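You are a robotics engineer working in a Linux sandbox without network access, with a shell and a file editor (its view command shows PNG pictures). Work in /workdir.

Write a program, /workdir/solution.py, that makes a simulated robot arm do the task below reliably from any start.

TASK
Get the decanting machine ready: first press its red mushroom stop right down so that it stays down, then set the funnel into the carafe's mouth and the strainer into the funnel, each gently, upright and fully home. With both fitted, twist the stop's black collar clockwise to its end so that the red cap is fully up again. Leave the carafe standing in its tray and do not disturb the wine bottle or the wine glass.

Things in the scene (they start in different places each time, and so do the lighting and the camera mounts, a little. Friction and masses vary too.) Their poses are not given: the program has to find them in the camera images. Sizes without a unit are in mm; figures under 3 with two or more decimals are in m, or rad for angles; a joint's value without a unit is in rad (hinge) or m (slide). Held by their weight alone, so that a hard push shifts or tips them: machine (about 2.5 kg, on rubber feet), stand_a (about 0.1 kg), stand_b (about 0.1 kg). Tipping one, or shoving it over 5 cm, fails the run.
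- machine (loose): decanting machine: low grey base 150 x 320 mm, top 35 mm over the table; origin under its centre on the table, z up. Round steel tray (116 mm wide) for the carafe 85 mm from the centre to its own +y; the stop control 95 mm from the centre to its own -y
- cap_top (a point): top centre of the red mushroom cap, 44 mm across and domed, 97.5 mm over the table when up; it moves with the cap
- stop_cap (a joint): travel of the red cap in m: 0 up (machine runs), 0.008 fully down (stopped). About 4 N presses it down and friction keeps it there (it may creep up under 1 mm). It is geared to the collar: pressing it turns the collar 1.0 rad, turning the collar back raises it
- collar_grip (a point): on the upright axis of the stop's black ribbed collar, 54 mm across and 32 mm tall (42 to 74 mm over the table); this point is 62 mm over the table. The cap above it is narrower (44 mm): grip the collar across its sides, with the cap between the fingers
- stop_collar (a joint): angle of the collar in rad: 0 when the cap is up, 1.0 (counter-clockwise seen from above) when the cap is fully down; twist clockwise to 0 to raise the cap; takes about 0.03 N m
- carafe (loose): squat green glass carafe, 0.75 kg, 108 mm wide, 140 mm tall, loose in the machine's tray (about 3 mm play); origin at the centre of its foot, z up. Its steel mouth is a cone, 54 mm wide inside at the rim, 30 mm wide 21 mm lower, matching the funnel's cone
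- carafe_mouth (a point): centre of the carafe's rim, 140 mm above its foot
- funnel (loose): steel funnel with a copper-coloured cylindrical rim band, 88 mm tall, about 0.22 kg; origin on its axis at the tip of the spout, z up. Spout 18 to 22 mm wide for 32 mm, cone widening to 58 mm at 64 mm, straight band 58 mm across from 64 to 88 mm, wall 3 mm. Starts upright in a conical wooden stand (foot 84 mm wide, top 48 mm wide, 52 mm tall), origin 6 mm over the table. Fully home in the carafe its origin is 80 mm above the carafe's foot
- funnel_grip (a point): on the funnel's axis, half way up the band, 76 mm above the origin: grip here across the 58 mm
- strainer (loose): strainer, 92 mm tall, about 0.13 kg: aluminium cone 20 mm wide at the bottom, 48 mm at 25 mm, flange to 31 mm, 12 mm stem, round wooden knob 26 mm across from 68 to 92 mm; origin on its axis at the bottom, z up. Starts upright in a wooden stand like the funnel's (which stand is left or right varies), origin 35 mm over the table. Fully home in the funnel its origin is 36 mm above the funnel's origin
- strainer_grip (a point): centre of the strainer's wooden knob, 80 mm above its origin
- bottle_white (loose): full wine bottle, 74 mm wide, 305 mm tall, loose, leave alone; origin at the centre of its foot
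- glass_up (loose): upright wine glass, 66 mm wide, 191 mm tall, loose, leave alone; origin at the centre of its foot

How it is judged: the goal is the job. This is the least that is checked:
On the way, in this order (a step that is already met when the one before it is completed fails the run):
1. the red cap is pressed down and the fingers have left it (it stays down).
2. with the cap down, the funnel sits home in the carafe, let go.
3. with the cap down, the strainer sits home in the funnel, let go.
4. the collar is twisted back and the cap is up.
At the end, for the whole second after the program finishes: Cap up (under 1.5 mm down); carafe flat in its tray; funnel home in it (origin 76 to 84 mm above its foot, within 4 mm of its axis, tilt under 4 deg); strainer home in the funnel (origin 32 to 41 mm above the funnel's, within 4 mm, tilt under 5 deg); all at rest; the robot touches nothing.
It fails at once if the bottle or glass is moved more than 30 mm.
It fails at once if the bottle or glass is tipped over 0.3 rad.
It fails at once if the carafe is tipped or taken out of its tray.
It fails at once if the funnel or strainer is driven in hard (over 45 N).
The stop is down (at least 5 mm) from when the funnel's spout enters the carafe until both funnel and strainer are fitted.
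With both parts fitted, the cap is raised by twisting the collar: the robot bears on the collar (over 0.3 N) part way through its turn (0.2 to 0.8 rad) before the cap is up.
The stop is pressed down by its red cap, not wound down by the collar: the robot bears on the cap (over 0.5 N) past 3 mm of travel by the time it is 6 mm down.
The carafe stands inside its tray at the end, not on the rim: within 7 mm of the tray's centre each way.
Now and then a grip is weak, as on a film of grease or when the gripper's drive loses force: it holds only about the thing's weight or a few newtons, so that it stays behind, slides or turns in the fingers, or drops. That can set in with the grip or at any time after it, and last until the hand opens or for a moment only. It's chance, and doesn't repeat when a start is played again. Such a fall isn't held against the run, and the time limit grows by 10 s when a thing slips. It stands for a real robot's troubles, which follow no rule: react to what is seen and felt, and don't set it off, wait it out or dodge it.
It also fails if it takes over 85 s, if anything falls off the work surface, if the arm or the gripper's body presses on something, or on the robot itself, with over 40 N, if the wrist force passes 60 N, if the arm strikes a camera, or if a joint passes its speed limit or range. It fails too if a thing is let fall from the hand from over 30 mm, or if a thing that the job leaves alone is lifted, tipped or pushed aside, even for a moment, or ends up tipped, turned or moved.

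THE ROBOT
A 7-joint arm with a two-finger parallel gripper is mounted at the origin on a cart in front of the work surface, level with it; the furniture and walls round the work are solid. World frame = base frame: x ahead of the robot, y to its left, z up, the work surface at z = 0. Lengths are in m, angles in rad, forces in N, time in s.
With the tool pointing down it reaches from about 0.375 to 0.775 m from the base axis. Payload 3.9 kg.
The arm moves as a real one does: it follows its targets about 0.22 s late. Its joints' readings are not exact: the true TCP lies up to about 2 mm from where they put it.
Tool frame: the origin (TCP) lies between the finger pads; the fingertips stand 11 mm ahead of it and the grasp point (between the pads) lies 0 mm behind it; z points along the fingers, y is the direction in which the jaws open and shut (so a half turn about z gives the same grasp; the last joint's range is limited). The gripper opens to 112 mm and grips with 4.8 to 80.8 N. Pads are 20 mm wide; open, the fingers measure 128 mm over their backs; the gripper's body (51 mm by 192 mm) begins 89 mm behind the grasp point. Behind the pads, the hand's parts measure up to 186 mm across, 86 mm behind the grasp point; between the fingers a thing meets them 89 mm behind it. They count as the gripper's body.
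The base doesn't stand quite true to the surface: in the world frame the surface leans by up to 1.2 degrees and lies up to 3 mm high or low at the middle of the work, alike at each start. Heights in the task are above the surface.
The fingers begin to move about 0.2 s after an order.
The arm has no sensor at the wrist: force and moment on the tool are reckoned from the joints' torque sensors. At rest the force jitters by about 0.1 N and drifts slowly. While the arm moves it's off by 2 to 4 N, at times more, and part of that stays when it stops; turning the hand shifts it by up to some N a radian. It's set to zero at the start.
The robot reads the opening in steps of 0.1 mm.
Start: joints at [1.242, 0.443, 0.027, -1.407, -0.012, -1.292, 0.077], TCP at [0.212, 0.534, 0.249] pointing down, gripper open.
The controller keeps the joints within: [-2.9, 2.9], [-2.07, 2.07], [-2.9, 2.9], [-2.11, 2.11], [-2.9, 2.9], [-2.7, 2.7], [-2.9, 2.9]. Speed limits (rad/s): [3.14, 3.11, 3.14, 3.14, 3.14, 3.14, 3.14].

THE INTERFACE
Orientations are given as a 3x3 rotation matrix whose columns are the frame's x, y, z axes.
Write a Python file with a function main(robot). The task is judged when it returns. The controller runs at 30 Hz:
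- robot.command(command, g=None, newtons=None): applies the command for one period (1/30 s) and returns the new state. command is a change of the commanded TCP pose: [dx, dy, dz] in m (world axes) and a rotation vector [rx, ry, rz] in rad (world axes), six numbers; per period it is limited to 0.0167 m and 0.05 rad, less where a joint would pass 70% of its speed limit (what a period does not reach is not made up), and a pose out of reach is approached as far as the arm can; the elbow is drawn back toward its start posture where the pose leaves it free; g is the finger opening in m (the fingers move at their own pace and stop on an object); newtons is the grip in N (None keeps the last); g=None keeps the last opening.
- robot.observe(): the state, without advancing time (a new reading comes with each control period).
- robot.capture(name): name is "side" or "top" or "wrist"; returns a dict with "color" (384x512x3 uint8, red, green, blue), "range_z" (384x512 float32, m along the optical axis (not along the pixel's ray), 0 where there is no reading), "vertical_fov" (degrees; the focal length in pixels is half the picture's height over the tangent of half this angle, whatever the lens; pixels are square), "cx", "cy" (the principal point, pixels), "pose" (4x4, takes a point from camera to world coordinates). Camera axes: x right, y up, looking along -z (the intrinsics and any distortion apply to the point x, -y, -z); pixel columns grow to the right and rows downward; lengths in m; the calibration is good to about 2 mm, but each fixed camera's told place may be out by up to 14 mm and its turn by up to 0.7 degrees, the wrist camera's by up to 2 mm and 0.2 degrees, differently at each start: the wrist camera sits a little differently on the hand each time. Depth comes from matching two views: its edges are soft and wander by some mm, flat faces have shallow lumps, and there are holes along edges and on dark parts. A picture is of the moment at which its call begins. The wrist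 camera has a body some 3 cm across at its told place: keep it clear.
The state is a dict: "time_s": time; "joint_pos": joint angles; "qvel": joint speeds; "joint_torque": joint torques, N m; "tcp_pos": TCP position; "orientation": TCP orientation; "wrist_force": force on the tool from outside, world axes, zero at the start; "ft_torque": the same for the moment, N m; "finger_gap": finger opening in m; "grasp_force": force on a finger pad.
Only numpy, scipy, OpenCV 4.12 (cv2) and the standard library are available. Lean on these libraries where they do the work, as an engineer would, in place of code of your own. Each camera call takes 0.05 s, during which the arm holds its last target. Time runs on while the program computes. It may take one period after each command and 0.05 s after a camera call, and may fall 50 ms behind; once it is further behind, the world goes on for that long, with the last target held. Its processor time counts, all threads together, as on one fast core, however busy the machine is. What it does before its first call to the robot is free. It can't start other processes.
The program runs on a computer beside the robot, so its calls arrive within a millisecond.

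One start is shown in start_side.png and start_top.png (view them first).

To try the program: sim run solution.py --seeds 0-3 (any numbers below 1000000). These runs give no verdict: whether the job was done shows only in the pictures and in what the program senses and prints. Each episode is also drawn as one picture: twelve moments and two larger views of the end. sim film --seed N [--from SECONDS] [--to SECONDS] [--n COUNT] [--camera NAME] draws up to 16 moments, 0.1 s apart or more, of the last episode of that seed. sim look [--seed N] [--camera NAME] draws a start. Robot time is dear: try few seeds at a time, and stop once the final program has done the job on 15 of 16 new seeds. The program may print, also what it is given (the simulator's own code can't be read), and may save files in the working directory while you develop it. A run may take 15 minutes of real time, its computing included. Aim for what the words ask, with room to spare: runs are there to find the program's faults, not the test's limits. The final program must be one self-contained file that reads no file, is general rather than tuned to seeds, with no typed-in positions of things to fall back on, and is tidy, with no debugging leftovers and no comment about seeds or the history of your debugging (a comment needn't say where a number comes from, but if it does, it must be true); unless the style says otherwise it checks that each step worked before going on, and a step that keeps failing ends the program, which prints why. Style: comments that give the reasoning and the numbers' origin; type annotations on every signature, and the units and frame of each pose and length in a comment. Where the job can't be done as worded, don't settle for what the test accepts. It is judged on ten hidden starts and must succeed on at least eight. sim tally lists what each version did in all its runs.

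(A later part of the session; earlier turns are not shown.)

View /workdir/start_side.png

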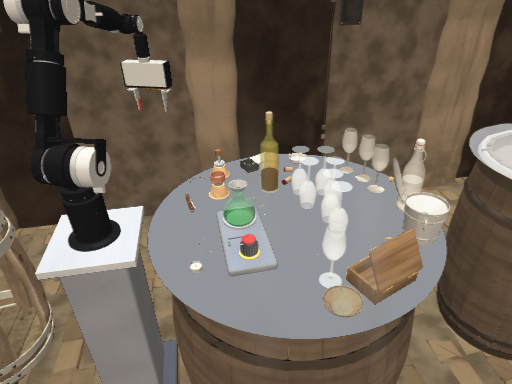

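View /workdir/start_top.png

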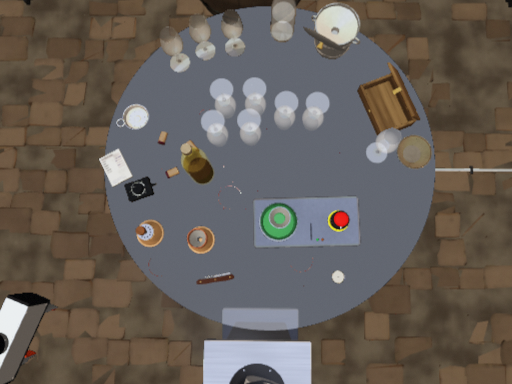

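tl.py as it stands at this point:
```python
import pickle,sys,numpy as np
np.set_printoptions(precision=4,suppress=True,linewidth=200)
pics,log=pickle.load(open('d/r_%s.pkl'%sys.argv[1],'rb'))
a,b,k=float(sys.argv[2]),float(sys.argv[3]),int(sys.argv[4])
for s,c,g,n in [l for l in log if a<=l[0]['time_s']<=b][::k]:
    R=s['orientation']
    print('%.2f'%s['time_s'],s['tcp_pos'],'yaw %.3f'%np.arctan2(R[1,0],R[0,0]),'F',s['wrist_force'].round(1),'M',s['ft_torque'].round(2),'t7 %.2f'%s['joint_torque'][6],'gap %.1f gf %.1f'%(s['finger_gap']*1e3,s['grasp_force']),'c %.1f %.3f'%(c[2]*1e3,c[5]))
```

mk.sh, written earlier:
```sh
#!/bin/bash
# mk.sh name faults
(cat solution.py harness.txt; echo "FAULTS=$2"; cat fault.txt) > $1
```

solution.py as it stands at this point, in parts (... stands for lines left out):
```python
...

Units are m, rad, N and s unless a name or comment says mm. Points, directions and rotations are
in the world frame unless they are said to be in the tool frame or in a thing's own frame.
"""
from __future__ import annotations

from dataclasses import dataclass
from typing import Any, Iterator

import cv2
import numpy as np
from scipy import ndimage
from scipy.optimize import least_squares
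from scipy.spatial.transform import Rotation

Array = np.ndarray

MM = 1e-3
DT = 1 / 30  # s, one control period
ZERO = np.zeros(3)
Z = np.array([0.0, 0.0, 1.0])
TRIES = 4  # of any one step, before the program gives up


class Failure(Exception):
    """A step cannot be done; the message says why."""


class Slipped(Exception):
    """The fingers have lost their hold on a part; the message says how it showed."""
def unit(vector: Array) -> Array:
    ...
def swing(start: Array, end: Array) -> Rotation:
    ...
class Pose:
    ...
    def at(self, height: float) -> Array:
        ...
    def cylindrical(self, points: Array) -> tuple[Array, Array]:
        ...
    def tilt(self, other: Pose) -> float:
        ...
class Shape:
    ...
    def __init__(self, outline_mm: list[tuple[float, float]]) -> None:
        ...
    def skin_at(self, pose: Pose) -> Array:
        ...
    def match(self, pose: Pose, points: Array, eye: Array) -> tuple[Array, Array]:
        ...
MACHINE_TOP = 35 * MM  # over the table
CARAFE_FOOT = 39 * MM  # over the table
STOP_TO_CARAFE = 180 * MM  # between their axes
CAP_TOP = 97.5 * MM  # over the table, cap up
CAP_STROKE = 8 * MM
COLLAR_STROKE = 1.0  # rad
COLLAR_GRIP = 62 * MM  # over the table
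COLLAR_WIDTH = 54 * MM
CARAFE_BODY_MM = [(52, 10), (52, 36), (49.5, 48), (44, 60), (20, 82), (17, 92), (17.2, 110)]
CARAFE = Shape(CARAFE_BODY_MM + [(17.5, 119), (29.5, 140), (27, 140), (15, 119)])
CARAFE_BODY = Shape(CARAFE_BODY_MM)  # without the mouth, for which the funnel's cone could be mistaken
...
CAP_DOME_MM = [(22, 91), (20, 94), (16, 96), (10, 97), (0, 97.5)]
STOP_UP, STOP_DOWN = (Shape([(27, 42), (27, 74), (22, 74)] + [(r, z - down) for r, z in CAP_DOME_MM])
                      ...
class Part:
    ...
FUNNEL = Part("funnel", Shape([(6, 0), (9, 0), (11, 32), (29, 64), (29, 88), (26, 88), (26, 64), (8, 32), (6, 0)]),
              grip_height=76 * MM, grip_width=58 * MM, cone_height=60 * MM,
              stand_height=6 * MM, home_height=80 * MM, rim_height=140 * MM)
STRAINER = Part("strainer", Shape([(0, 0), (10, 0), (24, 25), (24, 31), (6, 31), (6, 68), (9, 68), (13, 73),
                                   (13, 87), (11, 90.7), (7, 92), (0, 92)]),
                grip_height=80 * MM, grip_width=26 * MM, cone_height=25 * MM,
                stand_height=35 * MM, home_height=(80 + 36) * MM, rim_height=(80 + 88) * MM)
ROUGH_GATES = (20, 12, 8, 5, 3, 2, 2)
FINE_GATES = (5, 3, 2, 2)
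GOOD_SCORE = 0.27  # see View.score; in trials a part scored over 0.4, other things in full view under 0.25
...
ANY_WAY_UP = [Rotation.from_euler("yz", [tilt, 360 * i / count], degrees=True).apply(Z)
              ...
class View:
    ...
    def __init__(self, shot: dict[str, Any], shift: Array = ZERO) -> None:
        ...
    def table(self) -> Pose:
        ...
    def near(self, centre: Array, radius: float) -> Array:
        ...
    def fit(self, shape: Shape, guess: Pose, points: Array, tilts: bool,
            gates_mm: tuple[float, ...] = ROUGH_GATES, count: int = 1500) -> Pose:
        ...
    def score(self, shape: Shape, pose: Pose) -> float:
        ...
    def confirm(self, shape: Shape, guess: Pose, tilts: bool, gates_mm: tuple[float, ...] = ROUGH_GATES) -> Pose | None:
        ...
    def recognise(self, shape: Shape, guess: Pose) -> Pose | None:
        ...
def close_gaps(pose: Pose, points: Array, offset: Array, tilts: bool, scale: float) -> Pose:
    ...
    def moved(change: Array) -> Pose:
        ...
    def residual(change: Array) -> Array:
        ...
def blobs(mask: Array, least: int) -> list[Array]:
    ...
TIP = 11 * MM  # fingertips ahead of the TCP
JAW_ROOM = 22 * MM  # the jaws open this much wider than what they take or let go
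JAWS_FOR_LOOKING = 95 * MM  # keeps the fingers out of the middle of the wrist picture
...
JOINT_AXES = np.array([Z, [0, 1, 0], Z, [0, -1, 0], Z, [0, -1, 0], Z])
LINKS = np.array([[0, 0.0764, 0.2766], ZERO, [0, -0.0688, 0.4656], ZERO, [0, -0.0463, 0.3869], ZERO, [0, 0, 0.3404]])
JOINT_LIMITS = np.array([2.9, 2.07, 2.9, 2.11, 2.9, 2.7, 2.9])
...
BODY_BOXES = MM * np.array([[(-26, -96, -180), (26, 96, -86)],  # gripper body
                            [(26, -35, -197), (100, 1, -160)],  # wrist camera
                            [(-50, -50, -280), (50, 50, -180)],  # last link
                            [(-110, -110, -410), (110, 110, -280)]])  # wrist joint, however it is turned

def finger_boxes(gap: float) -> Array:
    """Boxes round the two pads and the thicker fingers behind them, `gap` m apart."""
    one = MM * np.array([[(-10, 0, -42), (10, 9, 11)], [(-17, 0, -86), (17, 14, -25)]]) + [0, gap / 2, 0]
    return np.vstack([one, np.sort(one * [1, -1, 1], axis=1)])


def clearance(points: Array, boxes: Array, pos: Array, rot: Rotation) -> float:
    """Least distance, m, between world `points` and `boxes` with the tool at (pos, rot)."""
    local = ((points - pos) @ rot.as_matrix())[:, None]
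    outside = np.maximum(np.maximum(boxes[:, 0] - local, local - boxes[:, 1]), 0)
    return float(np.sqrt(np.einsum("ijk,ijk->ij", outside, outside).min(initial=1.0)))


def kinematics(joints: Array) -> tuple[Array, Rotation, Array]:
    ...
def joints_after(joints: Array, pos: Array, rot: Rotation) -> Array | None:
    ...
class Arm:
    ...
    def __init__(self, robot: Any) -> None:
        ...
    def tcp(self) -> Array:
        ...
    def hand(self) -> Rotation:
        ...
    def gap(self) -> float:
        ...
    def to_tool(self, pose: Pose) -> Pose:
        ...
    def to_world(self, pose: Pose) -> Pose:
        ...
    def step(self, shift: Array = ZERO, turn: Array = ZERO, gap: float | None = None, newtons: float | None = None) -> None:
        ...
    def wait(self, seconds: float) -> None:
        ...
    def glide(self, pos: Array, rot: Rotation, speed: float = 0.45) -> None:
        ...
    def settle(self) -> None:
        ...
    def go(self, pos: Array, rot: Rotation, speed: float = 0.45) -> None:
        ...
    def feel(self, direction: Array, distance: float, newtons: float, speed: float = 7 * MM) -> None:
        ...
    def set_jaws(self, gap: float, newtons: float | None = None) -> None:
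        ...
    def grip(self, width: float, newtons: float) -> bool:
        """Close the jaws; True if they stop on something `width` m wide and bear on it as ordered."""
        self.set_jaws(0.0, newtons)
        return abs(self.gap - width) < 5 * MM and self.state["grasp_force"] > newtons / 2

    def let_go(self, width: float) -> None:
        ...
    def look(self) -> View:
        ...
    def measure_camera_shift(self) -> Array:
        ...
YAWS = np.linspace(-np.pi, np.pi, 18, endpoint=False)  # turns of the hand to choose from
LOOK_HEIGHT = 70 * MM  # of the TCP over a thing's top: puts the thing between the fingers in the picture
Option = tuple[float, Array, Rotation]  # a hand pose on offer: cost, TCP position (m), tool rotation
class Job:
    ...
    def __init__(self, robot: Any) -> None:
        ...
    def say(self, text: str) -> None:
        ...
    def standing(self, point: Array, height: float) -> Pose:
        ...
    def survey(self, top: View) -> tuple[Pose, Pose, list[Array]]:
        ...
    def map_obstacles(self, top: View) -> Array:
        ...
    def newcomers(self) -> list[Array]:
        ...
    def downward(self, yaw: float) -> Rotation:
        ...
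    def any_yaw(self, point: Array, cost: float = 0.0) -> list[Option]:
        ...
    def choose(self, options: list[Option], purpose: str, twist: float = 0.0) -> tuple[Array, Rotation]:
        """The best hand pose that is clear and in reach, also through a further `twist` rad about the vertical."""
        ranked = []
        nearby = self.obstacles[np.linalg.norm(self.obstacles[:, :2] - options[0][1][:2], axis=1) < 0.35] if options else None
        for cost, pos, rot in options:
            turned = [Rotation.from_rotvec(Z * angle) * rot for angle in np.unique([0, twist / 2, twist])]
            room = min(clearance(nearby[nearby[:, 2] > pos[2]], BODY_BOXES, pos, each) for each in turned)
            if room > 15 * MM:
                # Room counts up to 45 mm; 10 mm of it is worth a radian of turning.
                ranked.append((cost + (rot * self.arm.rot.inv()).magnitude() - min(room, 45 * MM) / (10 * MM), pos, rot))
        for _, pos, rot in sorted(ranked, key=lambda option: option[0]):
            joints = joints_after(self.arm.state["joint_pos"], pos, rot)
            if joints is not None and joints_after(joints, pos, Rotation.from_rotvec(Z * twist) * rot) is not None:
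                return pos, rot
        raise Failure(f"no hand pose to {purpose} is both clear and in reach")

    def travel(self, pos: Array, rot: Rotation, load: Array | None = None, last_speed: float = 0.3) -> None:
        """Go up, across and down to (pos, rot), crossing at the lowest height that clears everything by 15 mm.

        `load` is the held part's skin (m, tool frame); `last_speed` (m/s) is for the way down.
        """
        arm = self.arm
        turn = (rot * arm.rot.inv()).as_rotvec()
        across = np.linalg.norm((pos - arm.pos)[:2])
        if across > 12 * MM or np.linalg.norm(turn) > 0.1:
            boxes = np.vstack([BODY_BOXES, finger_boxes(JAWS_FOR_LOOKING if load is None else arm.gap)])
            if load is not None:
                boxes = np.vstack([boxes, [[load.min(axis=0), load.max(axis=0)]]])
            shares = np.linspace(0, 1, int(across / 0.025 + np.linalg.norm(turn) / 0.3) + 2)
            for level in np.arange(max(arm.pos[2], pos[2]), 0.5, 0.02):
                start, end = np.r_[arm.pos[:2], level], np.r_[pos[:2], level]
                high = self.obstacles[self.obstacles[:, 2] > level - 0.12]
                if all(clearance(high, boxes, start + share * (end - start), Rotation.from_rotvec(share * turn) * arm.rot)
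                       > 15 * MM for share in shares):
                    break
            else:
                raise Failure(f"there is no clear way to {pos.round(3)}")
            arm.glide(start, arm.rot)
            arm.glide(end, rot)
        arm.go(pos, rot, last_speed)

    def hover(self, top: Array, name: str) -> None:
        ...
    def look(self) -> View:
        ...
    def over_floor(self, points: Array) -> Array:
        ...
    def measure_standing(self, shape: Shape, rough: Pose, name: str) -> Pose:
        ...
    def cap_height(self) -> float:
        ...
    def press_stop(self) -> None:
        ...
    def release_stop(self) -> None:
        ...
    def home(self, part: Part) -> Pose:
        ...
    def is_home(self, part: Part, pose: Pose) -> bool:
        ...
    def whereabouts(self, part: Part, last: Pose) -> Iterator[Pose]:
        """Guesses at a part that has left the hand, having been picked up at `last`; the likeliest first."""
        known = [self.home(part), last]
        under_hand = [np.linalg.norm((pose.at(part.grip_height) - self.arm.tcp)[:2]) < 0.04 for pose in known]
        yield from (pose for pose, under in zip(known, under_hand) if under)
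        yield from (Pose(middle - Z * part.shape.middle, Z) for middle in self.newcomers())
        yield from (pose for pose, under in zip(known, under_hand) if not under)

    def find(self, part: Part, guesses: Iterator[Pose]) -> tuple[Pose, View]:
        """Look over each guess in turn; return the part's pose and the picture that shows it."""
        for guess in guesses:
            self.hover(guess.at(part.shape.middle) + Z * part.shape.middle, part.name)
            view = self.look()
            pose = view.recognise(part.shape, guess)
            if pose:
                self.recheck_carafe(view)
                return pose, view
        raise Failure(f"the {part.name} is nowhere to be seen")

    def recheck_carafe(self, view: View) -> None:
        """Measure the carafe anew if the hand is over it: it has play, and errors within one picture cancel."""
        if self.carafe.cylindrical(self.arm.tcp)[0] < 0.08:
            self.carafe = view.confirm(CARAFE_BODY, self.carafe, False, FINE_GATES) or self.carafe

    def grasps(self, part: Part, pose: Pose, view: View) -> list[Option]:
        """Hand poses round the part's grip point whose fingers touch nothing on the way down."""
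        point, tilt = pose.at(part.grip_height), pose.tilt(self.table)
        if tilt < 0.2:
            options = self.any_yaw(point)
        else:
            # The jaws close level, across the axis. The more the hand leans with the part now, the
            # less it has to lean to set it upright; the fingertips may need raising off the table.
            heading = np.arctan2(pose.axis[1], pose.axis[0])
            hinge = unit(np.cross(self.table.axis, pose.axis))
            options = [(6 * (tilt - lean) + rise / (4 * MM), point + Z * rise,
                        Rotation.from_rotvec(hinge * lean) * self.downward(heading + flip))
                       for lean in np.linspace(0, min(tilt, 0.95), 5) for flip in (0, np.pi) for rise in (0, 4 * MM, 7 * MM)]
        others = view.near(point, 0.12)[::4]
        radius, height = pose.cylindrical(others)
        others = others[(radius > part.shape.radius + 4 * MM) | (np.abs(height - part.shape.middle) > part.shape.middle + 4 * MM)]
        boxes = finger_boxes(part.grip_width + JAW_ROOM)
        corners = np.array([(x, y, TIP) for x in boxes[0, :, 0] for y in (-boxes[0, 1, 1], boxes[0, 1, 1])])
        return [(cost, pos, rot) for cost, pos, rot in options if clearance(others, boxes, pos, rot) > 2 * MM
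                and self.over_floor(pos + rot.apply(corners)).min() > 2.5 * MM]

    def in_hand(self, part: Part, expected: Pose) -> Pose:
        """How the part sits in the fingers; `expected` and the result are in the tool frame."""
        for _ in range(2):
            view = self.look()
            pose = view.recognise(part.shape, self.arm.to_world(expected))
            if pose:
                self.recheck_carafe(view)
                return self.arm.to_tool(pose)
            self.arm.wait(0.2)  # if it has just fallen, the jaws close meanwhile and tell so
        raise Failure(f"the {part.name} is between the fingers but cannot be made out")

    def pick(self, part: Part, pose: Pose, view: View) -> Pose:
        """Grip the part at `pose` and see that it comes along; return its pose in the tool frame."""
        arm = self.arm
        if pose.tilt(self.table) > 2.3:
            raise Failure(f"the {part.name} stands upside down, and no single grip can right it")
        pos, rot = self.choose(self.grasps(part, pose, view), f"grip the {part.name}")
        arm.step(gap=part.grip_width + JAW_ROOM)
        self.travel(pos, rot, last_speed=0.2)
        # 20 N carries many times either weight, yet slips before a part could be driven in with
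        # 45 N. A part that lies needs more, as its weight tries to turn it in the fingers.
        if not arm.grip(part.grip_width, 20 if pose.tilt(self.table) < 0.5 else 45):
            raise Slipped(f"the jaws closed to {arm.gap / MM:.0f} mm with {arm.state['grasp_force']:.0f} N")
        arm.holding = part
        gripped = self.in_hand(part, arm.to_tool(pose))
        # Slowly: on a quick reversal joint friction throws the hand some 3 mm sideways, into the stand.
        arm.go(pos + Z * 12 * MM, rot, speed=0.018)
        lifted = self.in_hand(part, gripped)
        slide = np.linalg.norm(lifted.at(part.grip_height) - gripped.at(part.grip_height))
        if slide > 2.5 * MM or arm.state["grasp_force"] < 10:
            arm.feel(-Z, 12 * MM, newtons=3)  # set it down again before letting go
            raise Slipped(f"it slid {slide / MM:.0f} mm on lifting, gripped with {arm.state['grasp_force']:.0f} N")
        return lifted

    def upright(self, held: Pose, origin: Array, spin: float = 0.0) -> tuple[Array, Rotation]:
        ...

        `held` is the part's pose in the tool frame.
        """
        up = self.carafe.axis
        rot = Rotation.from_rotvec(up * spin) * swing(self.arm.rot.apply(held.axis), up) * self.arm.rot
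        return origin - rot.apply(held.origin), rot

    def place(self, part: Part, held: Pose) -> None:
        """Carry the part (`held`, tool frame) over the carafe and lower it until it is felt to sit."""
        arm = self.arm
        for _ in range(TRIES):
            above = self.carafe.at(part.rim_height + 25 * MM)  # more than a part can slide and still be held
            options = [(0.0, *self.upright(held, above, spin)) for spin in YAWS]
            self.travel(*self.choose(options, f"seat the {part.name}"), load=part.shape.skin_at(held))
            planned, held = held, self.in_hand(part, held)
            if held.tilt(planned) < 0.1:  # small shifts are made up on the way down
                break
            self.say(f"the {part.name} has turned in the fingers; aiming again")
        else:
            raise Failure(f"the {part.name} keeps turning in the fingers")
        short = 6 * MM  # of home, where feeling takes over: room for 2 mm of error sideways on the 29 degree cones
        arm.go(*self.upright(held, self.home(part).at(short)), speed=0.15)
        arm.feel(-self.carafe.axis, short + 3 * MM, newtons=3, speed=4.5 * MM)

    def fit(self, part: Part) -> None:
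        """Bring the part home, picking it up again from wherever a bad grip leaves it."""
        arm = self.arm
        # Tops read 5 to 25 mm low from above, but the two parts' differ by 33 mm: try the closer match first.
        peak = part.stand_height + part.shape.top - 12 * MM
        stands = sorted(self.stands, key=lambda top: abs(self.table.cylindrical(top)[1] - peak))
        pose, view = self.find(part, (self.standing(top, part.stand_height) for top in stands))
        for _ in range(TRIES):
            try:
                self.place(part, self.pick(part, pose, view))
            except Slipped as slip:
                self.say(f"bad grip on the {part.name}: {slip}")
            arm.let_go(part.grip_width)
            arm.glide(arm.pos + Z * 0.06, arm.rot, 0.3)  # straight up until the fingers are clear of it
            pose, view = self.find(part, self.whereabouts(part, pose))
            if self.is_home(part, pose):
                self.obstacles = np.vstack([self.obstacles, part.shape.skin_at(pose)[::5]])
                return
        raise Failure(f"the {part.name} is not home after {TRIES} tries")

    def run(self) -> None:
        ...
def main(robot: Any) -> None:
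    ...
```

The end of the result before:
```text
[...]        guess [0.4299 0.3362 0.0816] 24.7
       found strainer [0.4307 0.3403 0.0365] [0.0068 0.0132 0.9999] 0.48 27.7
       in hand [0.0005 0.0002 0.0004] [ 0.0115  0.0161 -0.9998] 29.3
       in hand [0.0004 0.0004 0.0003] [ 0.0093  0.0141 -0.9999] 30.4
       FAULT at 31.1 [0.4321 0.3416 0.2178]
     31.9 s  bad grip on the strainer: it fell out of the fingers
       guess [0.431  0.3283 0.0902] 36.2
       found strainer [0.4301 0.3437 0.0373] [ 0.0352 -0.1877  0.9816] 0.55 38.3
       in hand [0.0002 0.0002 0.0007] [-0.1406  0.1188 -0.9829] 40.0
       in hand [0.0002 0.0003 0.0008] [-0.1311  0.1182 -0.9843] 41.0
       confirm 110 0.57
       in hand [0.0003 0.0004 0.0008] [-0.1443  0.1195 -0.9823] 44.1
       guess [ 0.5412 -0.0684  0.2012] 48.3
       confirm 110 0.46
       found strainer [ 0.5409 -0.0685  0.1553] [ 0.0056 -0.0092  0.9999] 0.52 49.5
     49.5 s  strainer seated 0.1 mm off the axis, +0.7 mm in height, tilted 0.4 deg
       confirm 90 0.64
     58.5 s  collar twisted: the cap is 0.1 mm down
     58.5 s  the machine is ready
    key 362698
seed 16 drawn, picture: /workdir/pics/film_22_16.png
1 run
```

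```bash
cd /workdir; python3 tl.py 396930 16.6 18.8 3 | cut -c1-150; echo;  python3 tl.py 396930 28.5 31.2 3 | cut -c1-150; sim film --seed 13 --from 23 --to 36 --n 16 --camera wrist
```

```text
16.62 [0.5138 0.1767 0.08  ] yaw -0.000 F [4.6 3.4 0.4] M [-0.    0.06 -0.51] t7 0.00 gap 80.1 gf 0.0 c 0.0 0.000
16.72 [0.5137 0.1767 0.0797] yaw -0.000 F [5.1 3.4 0.3] M [ 0.01  0.06 -0.51] t7 0.00 gap 75.8 gf 0.0 c 0.0 0.000
16.82 [0.5139 0.1768 0.0802] yaw -0.000 F [4.9 3.8 0.1] M [ 0.01 -0.01 -0.56] t7 -0.05 gap 64.5 gf 0.0 c 0.0 0.000
16.92 [0.5141 0.1769 0.0809] yaw -0.000 F [ 5.1  3.6 -1.7] M [ 0.02 -0.   -0.54] t7 -0.03 gap 57.0 gf 20.0 c 0.0 0.000
17.07 [0.5142 0.177  0.0815] yaw -0.000 F [ 5.5  2.8 -1.8] M [-0.08 -0.07 -0.47] t7 -0.05 gap 56.4 gf 20.0 c 0.6 -0.000
17.17 [0.5145 0.177  0.082 ] yaw -0.000 F [ 5.3  3.5 -1.9] M [-0.04 -0.04 -0.56] t7 -0.04 gap 56.4 gf 20.0 c 0.6 -0.000
17.27 [0.515  0.1771 0.083 ] yaw -0.000 F [ 4.6  4.1 -2. ] M [-0.04 -0.01 -0.64] t7 -0.12 gap 56.4 gf 20.0 c 0.6 -0.000
17.37 [0.5153 0.1773 0.0844] yaw -0.000 F [ 4.1  4.5 -1.7] M [ 0.01  0.   -0.67] t7 -0.15 gap 56.4 gf 20.0 c 0.6 -0.000
17.47 [0.5143 0.1771 0.0858] yaw -0.000 F [ 4.6  4.6 -1.3] M [ 0.07  0.05 -0.67] t7 -0.15 gap 56.4 gf 20.0 c 0.6 -0.000
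17.57 [0.5135 0.1767 0.0872] yaw -0.000 F [ 4.4  4.3 -0.8] M [ 0.06  0.11 -0.59] t7 -0.11 gap 56.4 gf 20.0 c 0.6 -0.000
17.67 [0.5128 0.1763 0.0886] yaw -0.000 F [ 3.9  4.  -1.1] M [ 0.05  0.1  -0.58] t7 -0.08 gap 56.4 gf 20.0 c 0.6 -0.000
17.77 [0.5132 0.1764 0.0906] yaw -0.000 F [ 4.6  2.9 -1.2] M [-0.02  0.06 -0.45] t7 0.05 gap 56.4 gf 20.0 c 0.0 0.000
17.87 [0.5138 0.1766 0.0925] yaw -0.000 F [ 3.2  3.3 -1. ] M [-0.04  0.08 -0.52] t7 -0.02 gap 56.4 gf 20.0 c 0.0 0.000
17.97 [0.5141 0.1768 0.0933] yaw -0.000 F [ 3.1  3.2 -0.6] M [-0.06  0.17 -0.48] t7 0.00 gap 56.4 gf 20.0 c 0.0 0.000
18.12 [0.5143 0.1769 0.0937] yaw -0.000 F [ 3.   3.1 -0.5] M [-0.07  0.19 -0.5 ] t7 0.00 gap 56.4 gf 20.0 c -0.2 0.000
18.22 [0.5144 0.177  0.0938] yaw -0.000 F [ 2.7  2.9 -0.3] M [-0.08  0.21 -0.48] t7 0.03 gap 56.4 gf 20.0 c -0.2 0.000
18.32 [0.5145 0.177  0.0938] yaw -0.000 F [2.4 3.  2. ] M [-0.08  0.24 -0.48] t7 0.02 gap 56.4 gf 20.0 c -0.2 0.000
18.42 [0.5147 0.177  0.0937] yaw -0.000 F [2.4 2.9 3. ] M [-0.08  0.23 -0.5 ] t7 0.01 gap 56.4 gf 20.0 c 2.5 0.000
18.52 [0.5148 0.1771 0.0937] yaw -0.000 F [2.5 2.6 2.9] M [-0.12  0.21 -0.45] t7 0.04 gap 56.4 gf 20.0 c 0.0 0.000
18.62 [0.5149 0.1773 0.0939] yaw -0.000 F [ 2.8  3.1 -0.7] M [-0.06  0.18 -0.47] t7 0.03 gap 56.4 gf 20.0 c 0.0 0.000
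18.72 [0.5152 0.1775 0.0945] yaw 0.000 F [3.  2.9 0.9] M [-0.01  0.13 -0.43] t7 0.07 gap 64.2 gf 0.0 c 0.0 0.000

28.52 [0.514  0.1774 0.0836] yaw -0.000 F [2.1 2.1 2.1] M [ 0.01  0.28 -0.3 ] t7 -0.81 gap 80.1 gf 0.0 c 0.0 0.000
28.62 [0.5139 0.1774 0.0834] yaw -0.000 F [2.1 2.1 2.2] M [ 0.02  0.35 -0.31] t7 -0.81 gap 80.1 gf 0.0 c 0.0 0.000
28.72 [0.5139 0.1774 0.0832] yaw -0.000 F [2.3 1.9 2.4] M [ 0.    0.33 -0.28] t7 -0.78 gap 75.8 gf 0.0 c 0.0 0.000
28.82 [0.5138 0.1774 0.083 ] yaw -0.000 F [2.4 1.9 2.3] M [ 0.    0.33 -0.28] t7 -0.79 gap 64.5 gf 0.0 c 0.0 0.000
28.92 [0.5138 0.1774 0.083 ] yaw -0.000 F [2.4 2.2 3.4] M [ 0.12  0.33 -0.25] t7 -0.81 gap 58.8 gf 20.0 c 0.0 0.000
29.07 [0.5137 0.1772 0.0829] yaw 0.000 F [ 2.1 -1.8  2.1] M [-0.88  0.35 -0.27] t7 -0.77 gap 56.6 gf 17.5 c 0.6 0.000
29.17 [0.5137 0.1774 0.0829] yaw -0.000 F [2.6 1.6 2.1] M [ 0.05  0.32 -0.24] t7 -0.69 gap 56.6 gf 11.0 c 0.6 0.000
29.27 [0.5137 0.1774 0.0829] yaw -0.000 F [2.3 2.  1.9] M [ 0.12  0.33 -0.24] t7 -0.72 gap 56.6 gf 11.0 c 0.6 0.000
29.37 [0.5131 0.1772 0.0829] yaw -0.000 F [3.4 3.4 1.6] M [ 0.44  0.14 -0.27] t7 -0.76 gap 56.6 gf 11.0 c 0.6 0.000
29.47 [0.5117 0.1766 0.0829] yaw -0.000 F [3.7 4.2 0.1] M [ 0.42 -0.11 -0.44] t7 -0.95 gap 56.6 gf 11.0 c 0.6 0.000
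29.57 [0.5111 0.1765 0.0846] yaw 0.000 F [ 3.6  2.9 -0.9] M [ 0.2   0.04 -0.34] t7 -0.93 gap 56.6 gf 11.0 c 0.6 0.000
29.67 [0.512  0.1766 0.0878] yaw 0.000 F [ 4.1  2.1 -1.9] M [ 0.04 -0.13 -0.3 ] t7 -0.78 gap 56.6 gf 11.0 c 0.6 0.000
29.77 [0.5128 0.1767 0.0909] yaw -0.000 F [ 3.9  2.3 -1.3] M [-0.08 -0.06 -0.36] t7 -0.88 gap 56.6 gf 11.0 c 0.0 0.000
29.87 [0.5133 0.1769 0.0931] yaw -0.000 F [ 4.1  1.7 -1.6] M [-0.12 -0.12 -0.31] t7 -0.82 gap 56.6 gf 11.0 c 0.0 0.000
29.97 [0.5135 0.177  0.0941] yaw -0.000 F [ 4.1  1.9 -1. ] M [-0.13 -0.03 -0.32] t7 -0.87 gap 56.6 gf 11.0 c 0.0 0.000
30.12 [0.5136 0.1771 0.0946] yaw -0.000 F [ 3.9  1.7 -1.3] M [-0.13 -0.07 -0.34] t7 -0.95 gap 56.6 gf 11.0 c -0.2 0.000
30.22 [0.5137 0.1771 0.0947] yaw 0.000 F [ 4.   1.7 -1.5] M [-0.13 -0.08 -0.33] t7 -0.83 gap 56.6 gf 11.0 c -0.2 0.000
30.32 [0.5137 0.1771 0.0947] yaw 0.000 F [ 3.9  1.7 -1.5] M [-0.13 -0.07 -0.31] t7 -0.86 gap 56.6 gf 11.0 c -0.2 0.000
30.42 [0.5136 0.1772 0.0947] yaw 0.000 F [ 3.9  1.4 -0.8] M [-0.21 -0.11 -0.33] t7 -0.88 gap 56.6 gf 11.0 c -0.2 0.000
30.52 [0.5136 0.1772 0.0947] yaw -0.000 F [ 3.9  1.4 -0.7] M [-0.2  -0.1  -0.32] t7 -0.93 gap 56.6 gf 11.0 c -0.2 0.000
30.62 [0.5138 0.1773 0.0947] yaw -0.000 F [ 3.8  1.  -0.3] M [-0.25 -0.05 -0.28] t7 -0.79 gap 56.6 gf 11.0 c -0.2 0.000
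30.72 [0.5148 0.1777 0.0947] yaw -0.000 F [ 3.3  0.7 -0.1] M [-0.29 -0.02 -0.26] t7 -0.80 gap 56.6 gf 11.0 c -0.2 0.000
30.82 [0.5156 0.178  0.0947] yaw -0.000 F [ 3.7  1.  -0. ] M [-0.33 -0.01 -0.29] t7 -0.88 gap 56.6 gf 11.0 c -0.2 0.000
30.92 [0.516  0.1782 0.0939] yaw 0.000 F [3.9 1.1 1.1] M [-0.28 -0.02 -0.3 ] t7 -0.81 gap 56.6 gf 11.0 c -0.2 0.000
31.02 [0.5155 0.178  0.0921] yaw 0.000 F [3.8 1.3 1.4] M [-0.33  0.06 -0.36] t7 -0.88 gap 56.6 gf 11.0 c 0.0 0.000
31.12 [0.5151 0.1778 0.0916] yaw -0.000 F [4.  1.1 1.3] M [-0.32  0.12 -0.33] t7 -0.84 gap 56.6 gf 11.0 c 0.0 0.000
picture: /workdir/pics/part_2_13.png
```

```bash
cd /workdir; python3 - <<'E'
s=open('/workdir/solution.py').read()
def rep(a,b):
    global s
    assert s.count(a)==1,a
    s=s.replace(a,b)
i=s.index("    def grasps(self");j=s.index("    def in_hand(self")
s=s[:i]+'''    def grasps(self, part: Part, pose: Pose, neighbours: Array) -> list[Option]:
        """Hand poses round the part's grip point whose fingers clear the floor and the `neighbours` (m)."""
        point, tilt = pose.at(part.grip_height), pose.tilt(self.table)
        if tilt < 0.2:
            leanings = [(yaw, 0.0) for yaw in YAWS[:len(YAWS) // 2]]  # the other half come from flipping the hand
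        elif tilt > np.pi - 0.2:
            leanings = [(yaw, 0.8) for yaw in YAWS]  # half of the quarter turn that will lay it down
        else:
            # The jaws close level, across the axis. The more the hand leans with the part now, the
            # less it has to lean later; beyond 0.95 rad its body would come close to the table.
            leanings = [(np.arctan2(pose.axis[1], pose.axis[0]), lean) for lean in np.linspace(0, min(tilt, 0.95), 5)]
        boxes = finger_boxes(part.grip_width + JAW_ROOM)
        fingertips = np.array([(x, y, TIP) for x in boxes[0, :, 0] for y in (-boxes[0, 1, 1], boxes[0, 1, 1])])
        options = []
        for (heading, lean), flip in product(leanings, (0, np.pi)):
            hinge = np.array([-np.sin(heading), np.cos(heading), 0.0])
            rot = Rotation.from_rotvec(hinge * lean) * self.downward(heading + flip)
            for pos in point + np.outer([0, 4, 7], Z * MM):  # a knob that lies on the table is taken a little high
                if (self.over_floor(pos + rot.apply(fingertips)).min() > 2.5 * MM
                        and clearance(neighbours, boxes, pos, rot) > 2 * MM):
                    options.append((-6 * lean, pos, rot))
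                    break
        return options

'''+s[j:]
i=s.index("    def pick(self");j=s.index("    def place(self")
s=s[:i]+'''    def pick(self, part: Part, pose: Pose, neighbours: Array) -> Pose:
        """Grip the part at `pose` and see that it comes along; return its pose in the tool frame."""
        arm = self.arm
        pos, rot = self.choose(self.grasps(part, pose, neighbours), f"grip the {part.name}")
        arm.step(gap=part.grip_width + JAW_ROOM)
        self.travel(pos, rot, last_speed=0.2)
        # 20 N carries many times either weight, yet slips before a part could be driven in with
        # 45 N. A part that lies needs more, as its weight tries to turn it in the fingers.
        newtons = 20 if pose.tilt(self.table) < 0.5 else 45
        if not arm.grip(part.grip_width, newtons):
            raise Slipped(f"the jaws closed to {arm.gap / MM:.0f} mm with {arm.state['grasp_force']:.0f} N")
        arm.holding = part
        gripped = self.in_hand(part, arm.to_tool(pose))
        lift = 12 * MM  # shows a slide plainly, and a part that stays behind is still between the pads
        arm.go(pos + Z * lift, rot, speed=0.03)
        lifted = self.in_hand(part, gripped)
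        slide = np.linalg.norm(lifted.at(part.grip_height) - gripped.at(part.grip_height))
        if slide > 2.5 * MM or not arm.bears(newtons):
            arm.go(pos + Z * min(slide, lift), rot, speed=0.03)  # set it down again before letting go
            raise Slipped(f"it slid {slide / MM:.0f} mm on lifting, gripped with {arm.state['grasp_force']:.0f} N")
        return lifted

    def hand_for(self, held: Pose, wanted: Pose, spin: float = 0.0) -> tuple[Array, Rotation]:
        """The hand pose that puts a part (`held`, tool frame) at `wanted`, `spin` rad about its axis from the nearest."""
        rot = Rotation.from_rotvec(wanted.axis * spin) * swing(self.arm.rot.apply(held.axis), wanted.axis) * self.arm.rot
        return wanted.origin - rot.apply(held.origin), rot

    def lay_down(self, part: Part, held: Pose, neighbours: Array) -> Pose:
        """Lay a part (`held`, tool frame) that was upside down on its side nearby; return its world pose.

        No one grip can turn it right over, since the hand would end up under the table.
        """
        arm = self.arm
        wrist_side = -arm.rot.apply(Z)
        axis = unit(wrist_side * [1, 1, 0])  # its top end goes this way as the hand leans over to the other side
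        level = Rotation.from_rotvec(unit(np.cross(axis, Z)) * np.arccos(arm.rot.apply(held.axis) @ axis)) * arm.rot
        above, options = 5 * MM, []
        for spin, back in product(YAWS, (0.0, 0.04, 0.08)):
            rot = Rotation.from_rotvec(Z * spin) * level
            pos = arm.pos + rot.apply(held.axis) * back
            pos = pos + Z * (above - self.over_floor(pos + rot.apply(part.shape.skin_at(held))).min())
            boxes = np.vstack([finger_boxes(part.grip_width + JAW_ROOM), bounds(part.shape.skin_at(held))])
            if clearance(neighbours, boxes, pos, rot) > 3 * MM:
                options.append((back / 0.04, pos, rot))
        self.travel(*self.choose(options, f"lay the {part.name} down"), load=part.shape.skin_at(held), last_speed=0.15)
        arm.feel(-Z, above + 2 * MM, newtons=4)
        return arm.to_world(held)

'''+s[j:]
rep('''            above = self.carafe.at(part.rim_height + 25 * MM)  # more than a part can slide and still be held
            options = [(0.0, *self.upright(held, above, spin)) for spin in YAWS]
''','''            # 25 mm over the rim is more than a part can slide and still be held.
            above = Pose(self.carafe.at(part.rim_height + 25 * MM), self.carafe.axis)
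            options = [(0.0, *self.hand_for(held, above, spin)) for spin in YAWS]
''')
rep("arm.go(*self.upright(held, self.home(part).at(short)), speed=0.15)","arm.go(*self.hand_for(held, Pose(self.home(part).at(short), self.carafe.axis)), speed=0.15)")
rep("newtons=3, speed=4.5 * MM","newtons=3.5, speed=4.5 * MM")
rep('''        pose, view = self.find(part, (self.standing(top, part.stand_height) for top in stands))
        for _ in range(TRIES):
            try:
                self.place(part, self.pick(part, pose, view))
''','''        pose, neighbours = self.find(part, (self.standing(top, part.stand_height) for top in stands))
        for _ in range(GRIPS):
            try:
                held = self.pick(part, pose, neighbours)
                if pose.tilt(self.table) > 2.3:  # rad; a part on its side is tilted 1.8 at most
                    self.say(f"the {part.name} is upside down; laying it on its side")
                    pose = self.lay_down(part, held, neighbours)
                else:
                    self.place(part, held)
''')
rep("pose, view = self.find(part, self.whereabouts(part, pose))","pose, neighbours = self.find(part, self.whereabouts(part, pose))")
rep("is not home after {TRIES} tries","is not home after {GRIPS} grips")
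rep("TRIES = 4  # of any one step, before the program gives up\n","TRIES = 4  # of any one step, before the program gives up\nGRIPS = 6  # of one part; a fall can use up three\n")
rep('''-> tuple[Pose, View]:
        """Look over each guess in turn; return the part's pose and the picture that shows it."""''','''-> tuple[Pose, Array]:
        """Look over each guess in turn; return the part's pose and the points (m) of the things round it."""''')
rep('''                return pose, view
''','''                points, shape = view.near(pose.at(part.grip_height), 0.2)[::6], part.shape
                radius, height = pose.cylindrical(points)
                return pose, points[(radius > shape.radius + 4 * MM) | (np.abs(height - shape.middle) > shape.middle + 4 * MM)]
''')
rep('''        return abs(self.gap - width) < 5 * MM and self.state["grasp_force"] > newtons / 2
''','''        return abs(self.gap - width) < 5 * MM and self.bears(newtons)

    def bears(self, newtons: float) -> bool:
        """Whether the pads press with about the ordered force; a sound drive holds it to within 1 N."""
        return self.state["grasp_force"] > 0.75 * newtons
''')
rep("boxes = np.vstack([boxes, [[load.min(axis=0), load.max(axis=0)]]])","boxes = np.vstack([boxes, bounds(load)])")
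rep('''def clearance(points''','''def bounds(points: Array) -> Array:
    """The one box round `points` (m, tool frame)."""
    return np.array([[points.min(axis=0), points.max(axis=0)]])


def clearance(points''')
rep("from typing import Any, Iterator","from itertools import product\nfrom typing import Any, Iterator")
rep('''        nearby = self.obstacles[np.linalg.norm(self.obstacles[:, :2] - options[0][1][:2], axis=1) < 0.35] if options else None
        for cost, pos, rot in options:
''','''        for cost, pos, rot in options:
            offset = self.obstacles - pos
            nearby = self.obstacles[(np.linalg.norm(offset[:, :2], axis=1) < 0.45) & (offset[:, 2] > -0.1)]
''')
rep("clearance(nearby[nearby[:, 2] > pos[2]], BODY","clearance(nearby, BODY")
# the quarter turn about the jaw axis
rep('''        wrist_side = -arm.rot.apply(Z)
        axis = unit(wrist_side * [1, 1, 0])  # its top end goes this way as the hand leans over to the other side
        level = Rotation.from_rotvec(unit(np.cross(axis, Z)) * np.arccos(arm.rot.apply(held.axis) @ axis)) * arm.rot
        above, options = 5 * MM, []
        for spin, back in product(YAWS, (0.0, 0.04, 0.08)):
            rot = Rotation.from_rotvec(Z * spin) * level
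            pos = arm.pos + rot.apply(held.axis) * back
            pos = pos + Z * (above - self.over_floor(pos + rot.apply(part.shape.skin_at(held))).min())
            boxes = np.vstack([finger_boxes(part.grip_width + JAW_ROOM), bounds(part.shape.skin_at(held))])
            if clearance(neighbours, boxes, pos, rot) > 3 * MM:
                options.append((back / 0.04, pos, rot))
        self.travel(*self.choose(options, f"lay the {part.name} down"), load=part.shape.skin_at(held), last_speed=0.15)
''','''        load = part.shape.skin_at(held)
        boxes = np.vstack([finger_boxes(part.grip_width + JAW_ROOM), bounds(load)])
        # Its top end swings to the side that the wrist is on, as the hand leans over to the other.
        _, level = self.hand_for(held, Pose(arm.pos, unit(arm.rot.apply(-Z) * [1, 1, 0])))
        above, options = 5 * MM, []  # m over the floor, where feeling takes over
        for spin, aside in product(YAWS, (0.0, 0.04, 0.08)):
            rot = Rotation.from_rotvec(Z * spin) * level
            pos = arm.pos + rot.apply(held.axis) * aside
            pos = pos + Z * (above - self.over_floor(pos + rot.apply(load)).min())
            if clearance(neighbours, boxes, pos, rot) > 3 * MM:
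                options.append((aside / 0.04, pos, rot))
        self.travel(*self.choose(options, f"lay the {part.name} down"), load=load, last_speed=0.15)
''')
open('/workdir/solution.py','w').write(s)
E
./mk.sh f2.py '[(57.5,"z>.06",.0006,3)]'; sim run f2.py --seeds 14 | grep -v confirm
./mk.sh f1.py '[(25,"h>.1",.02,6),(53.8,"t>.2",.012,200)]'; sim run f1.py --seeds 17 | grep -v confirm
```

```text
seed 14: ran (15.25 s)
  peaks (forces smoothed over 0.04 s; joint_speed as a share of its limit): {'wrist_N': 14.15, 'joint_speed': 0.34}
  printed:
      9.8 s  cap pressed: it is 7.9 mm down
       guess [0.4733 0.1558 0.0499] 11.5
    Traceback (most recent call last):
      File "/workdir/f2.py", line 929, in main
        try: _main(r)
             ~~~~~^^^
      File "/workdir/f2.py", line 912, in main
        Job(robot).run()
        ~~~~~~~~~~~~~~^^
      File "/workdir/f2.py", line 904, in run
        self.fit(FUNNEL)
        ~~~~~~~~^^^^^^^^
      File "/workdir/f2.py", line 881, in fit
        pose, neighbours = self.find(part, (self.standing(top, part.stand_height) for top in stands))
                           ~~~~~~~~~^^^^^^^^^^^^^^^^^^^^^^^^^^^^^^^^^^^^^^^^^^^^^^^^^^^^^^^^^^^^^^^^^
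      File "/workdir/f2.py", line 964, in _f
        p,v=_find(self,part,gs()); print('   found',part.name,p.origin,p.axis,'%.2f'%v.score(part.shape,p),'%.1f'%self.arm.state['time_s']); return p,v
                                                                                     ^^^^^^^
    AttributeError: 'numpy.ndarray' object has no attribute 'score'. Did you mean: 'sort'?
    
    key 370862
seed 14 drawn, picture: /workdir/pics/film_23_14.png
1 run
seed 17: ran (15.18 s)
  peaks (forces smoothed over 0.04 s; joint_speed as a share of its limit): {'wrist_N': 13.43, 'joint_speed': 0.35}
  printed:
      9.8 s  cap pressed: it is 8.0 mm down
       guess [0.4994 0.1283 0.0476] 11.6
    Traceback (most recent call last):
      File "/workdir/f1.py", line 929, in main
        try: _main(r)
             ~~~~~^^^
      File "/workdir/f1.py", line 912, in main
        Job(robot).run()
        ~~~~~~~~~~~~~~^^
      File "/workdir/f1.py", line 904, in run
        self.fit(FUNNEL)
        ~~~~~~~~^^^^^^^^
      File "/workdir/f1.py", line 881, in fit
        pose, neighbours = self.find(part, (self.standing(top, part.stand_height) for top in stands))
                           ~~~~~~~~~^^^^^^^^^^^^^^^^^^^^^^^^^^^^^^^^^^^^^^^^^^^^^^^^^^^^^^^^^^^^^^^^^
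      File "/workdir/f1.py", line 964, in _f
        p,v=_find(self,part,gs()); print('   found',part.name,p.origin,p.axis,'%.2f'%v.score(part.shape,p),'%.1f'%self.arm.state['time_s']); return p,v
                                                                                     ^^^^^^^
    AttributeError: 'numpy.ndarray' object has no attribute 'score'. Did you mean: 'sort'?
    
    key 388346
seed 17 drawn, picture: /workdir/pics/film_24_17.png
1 run
```

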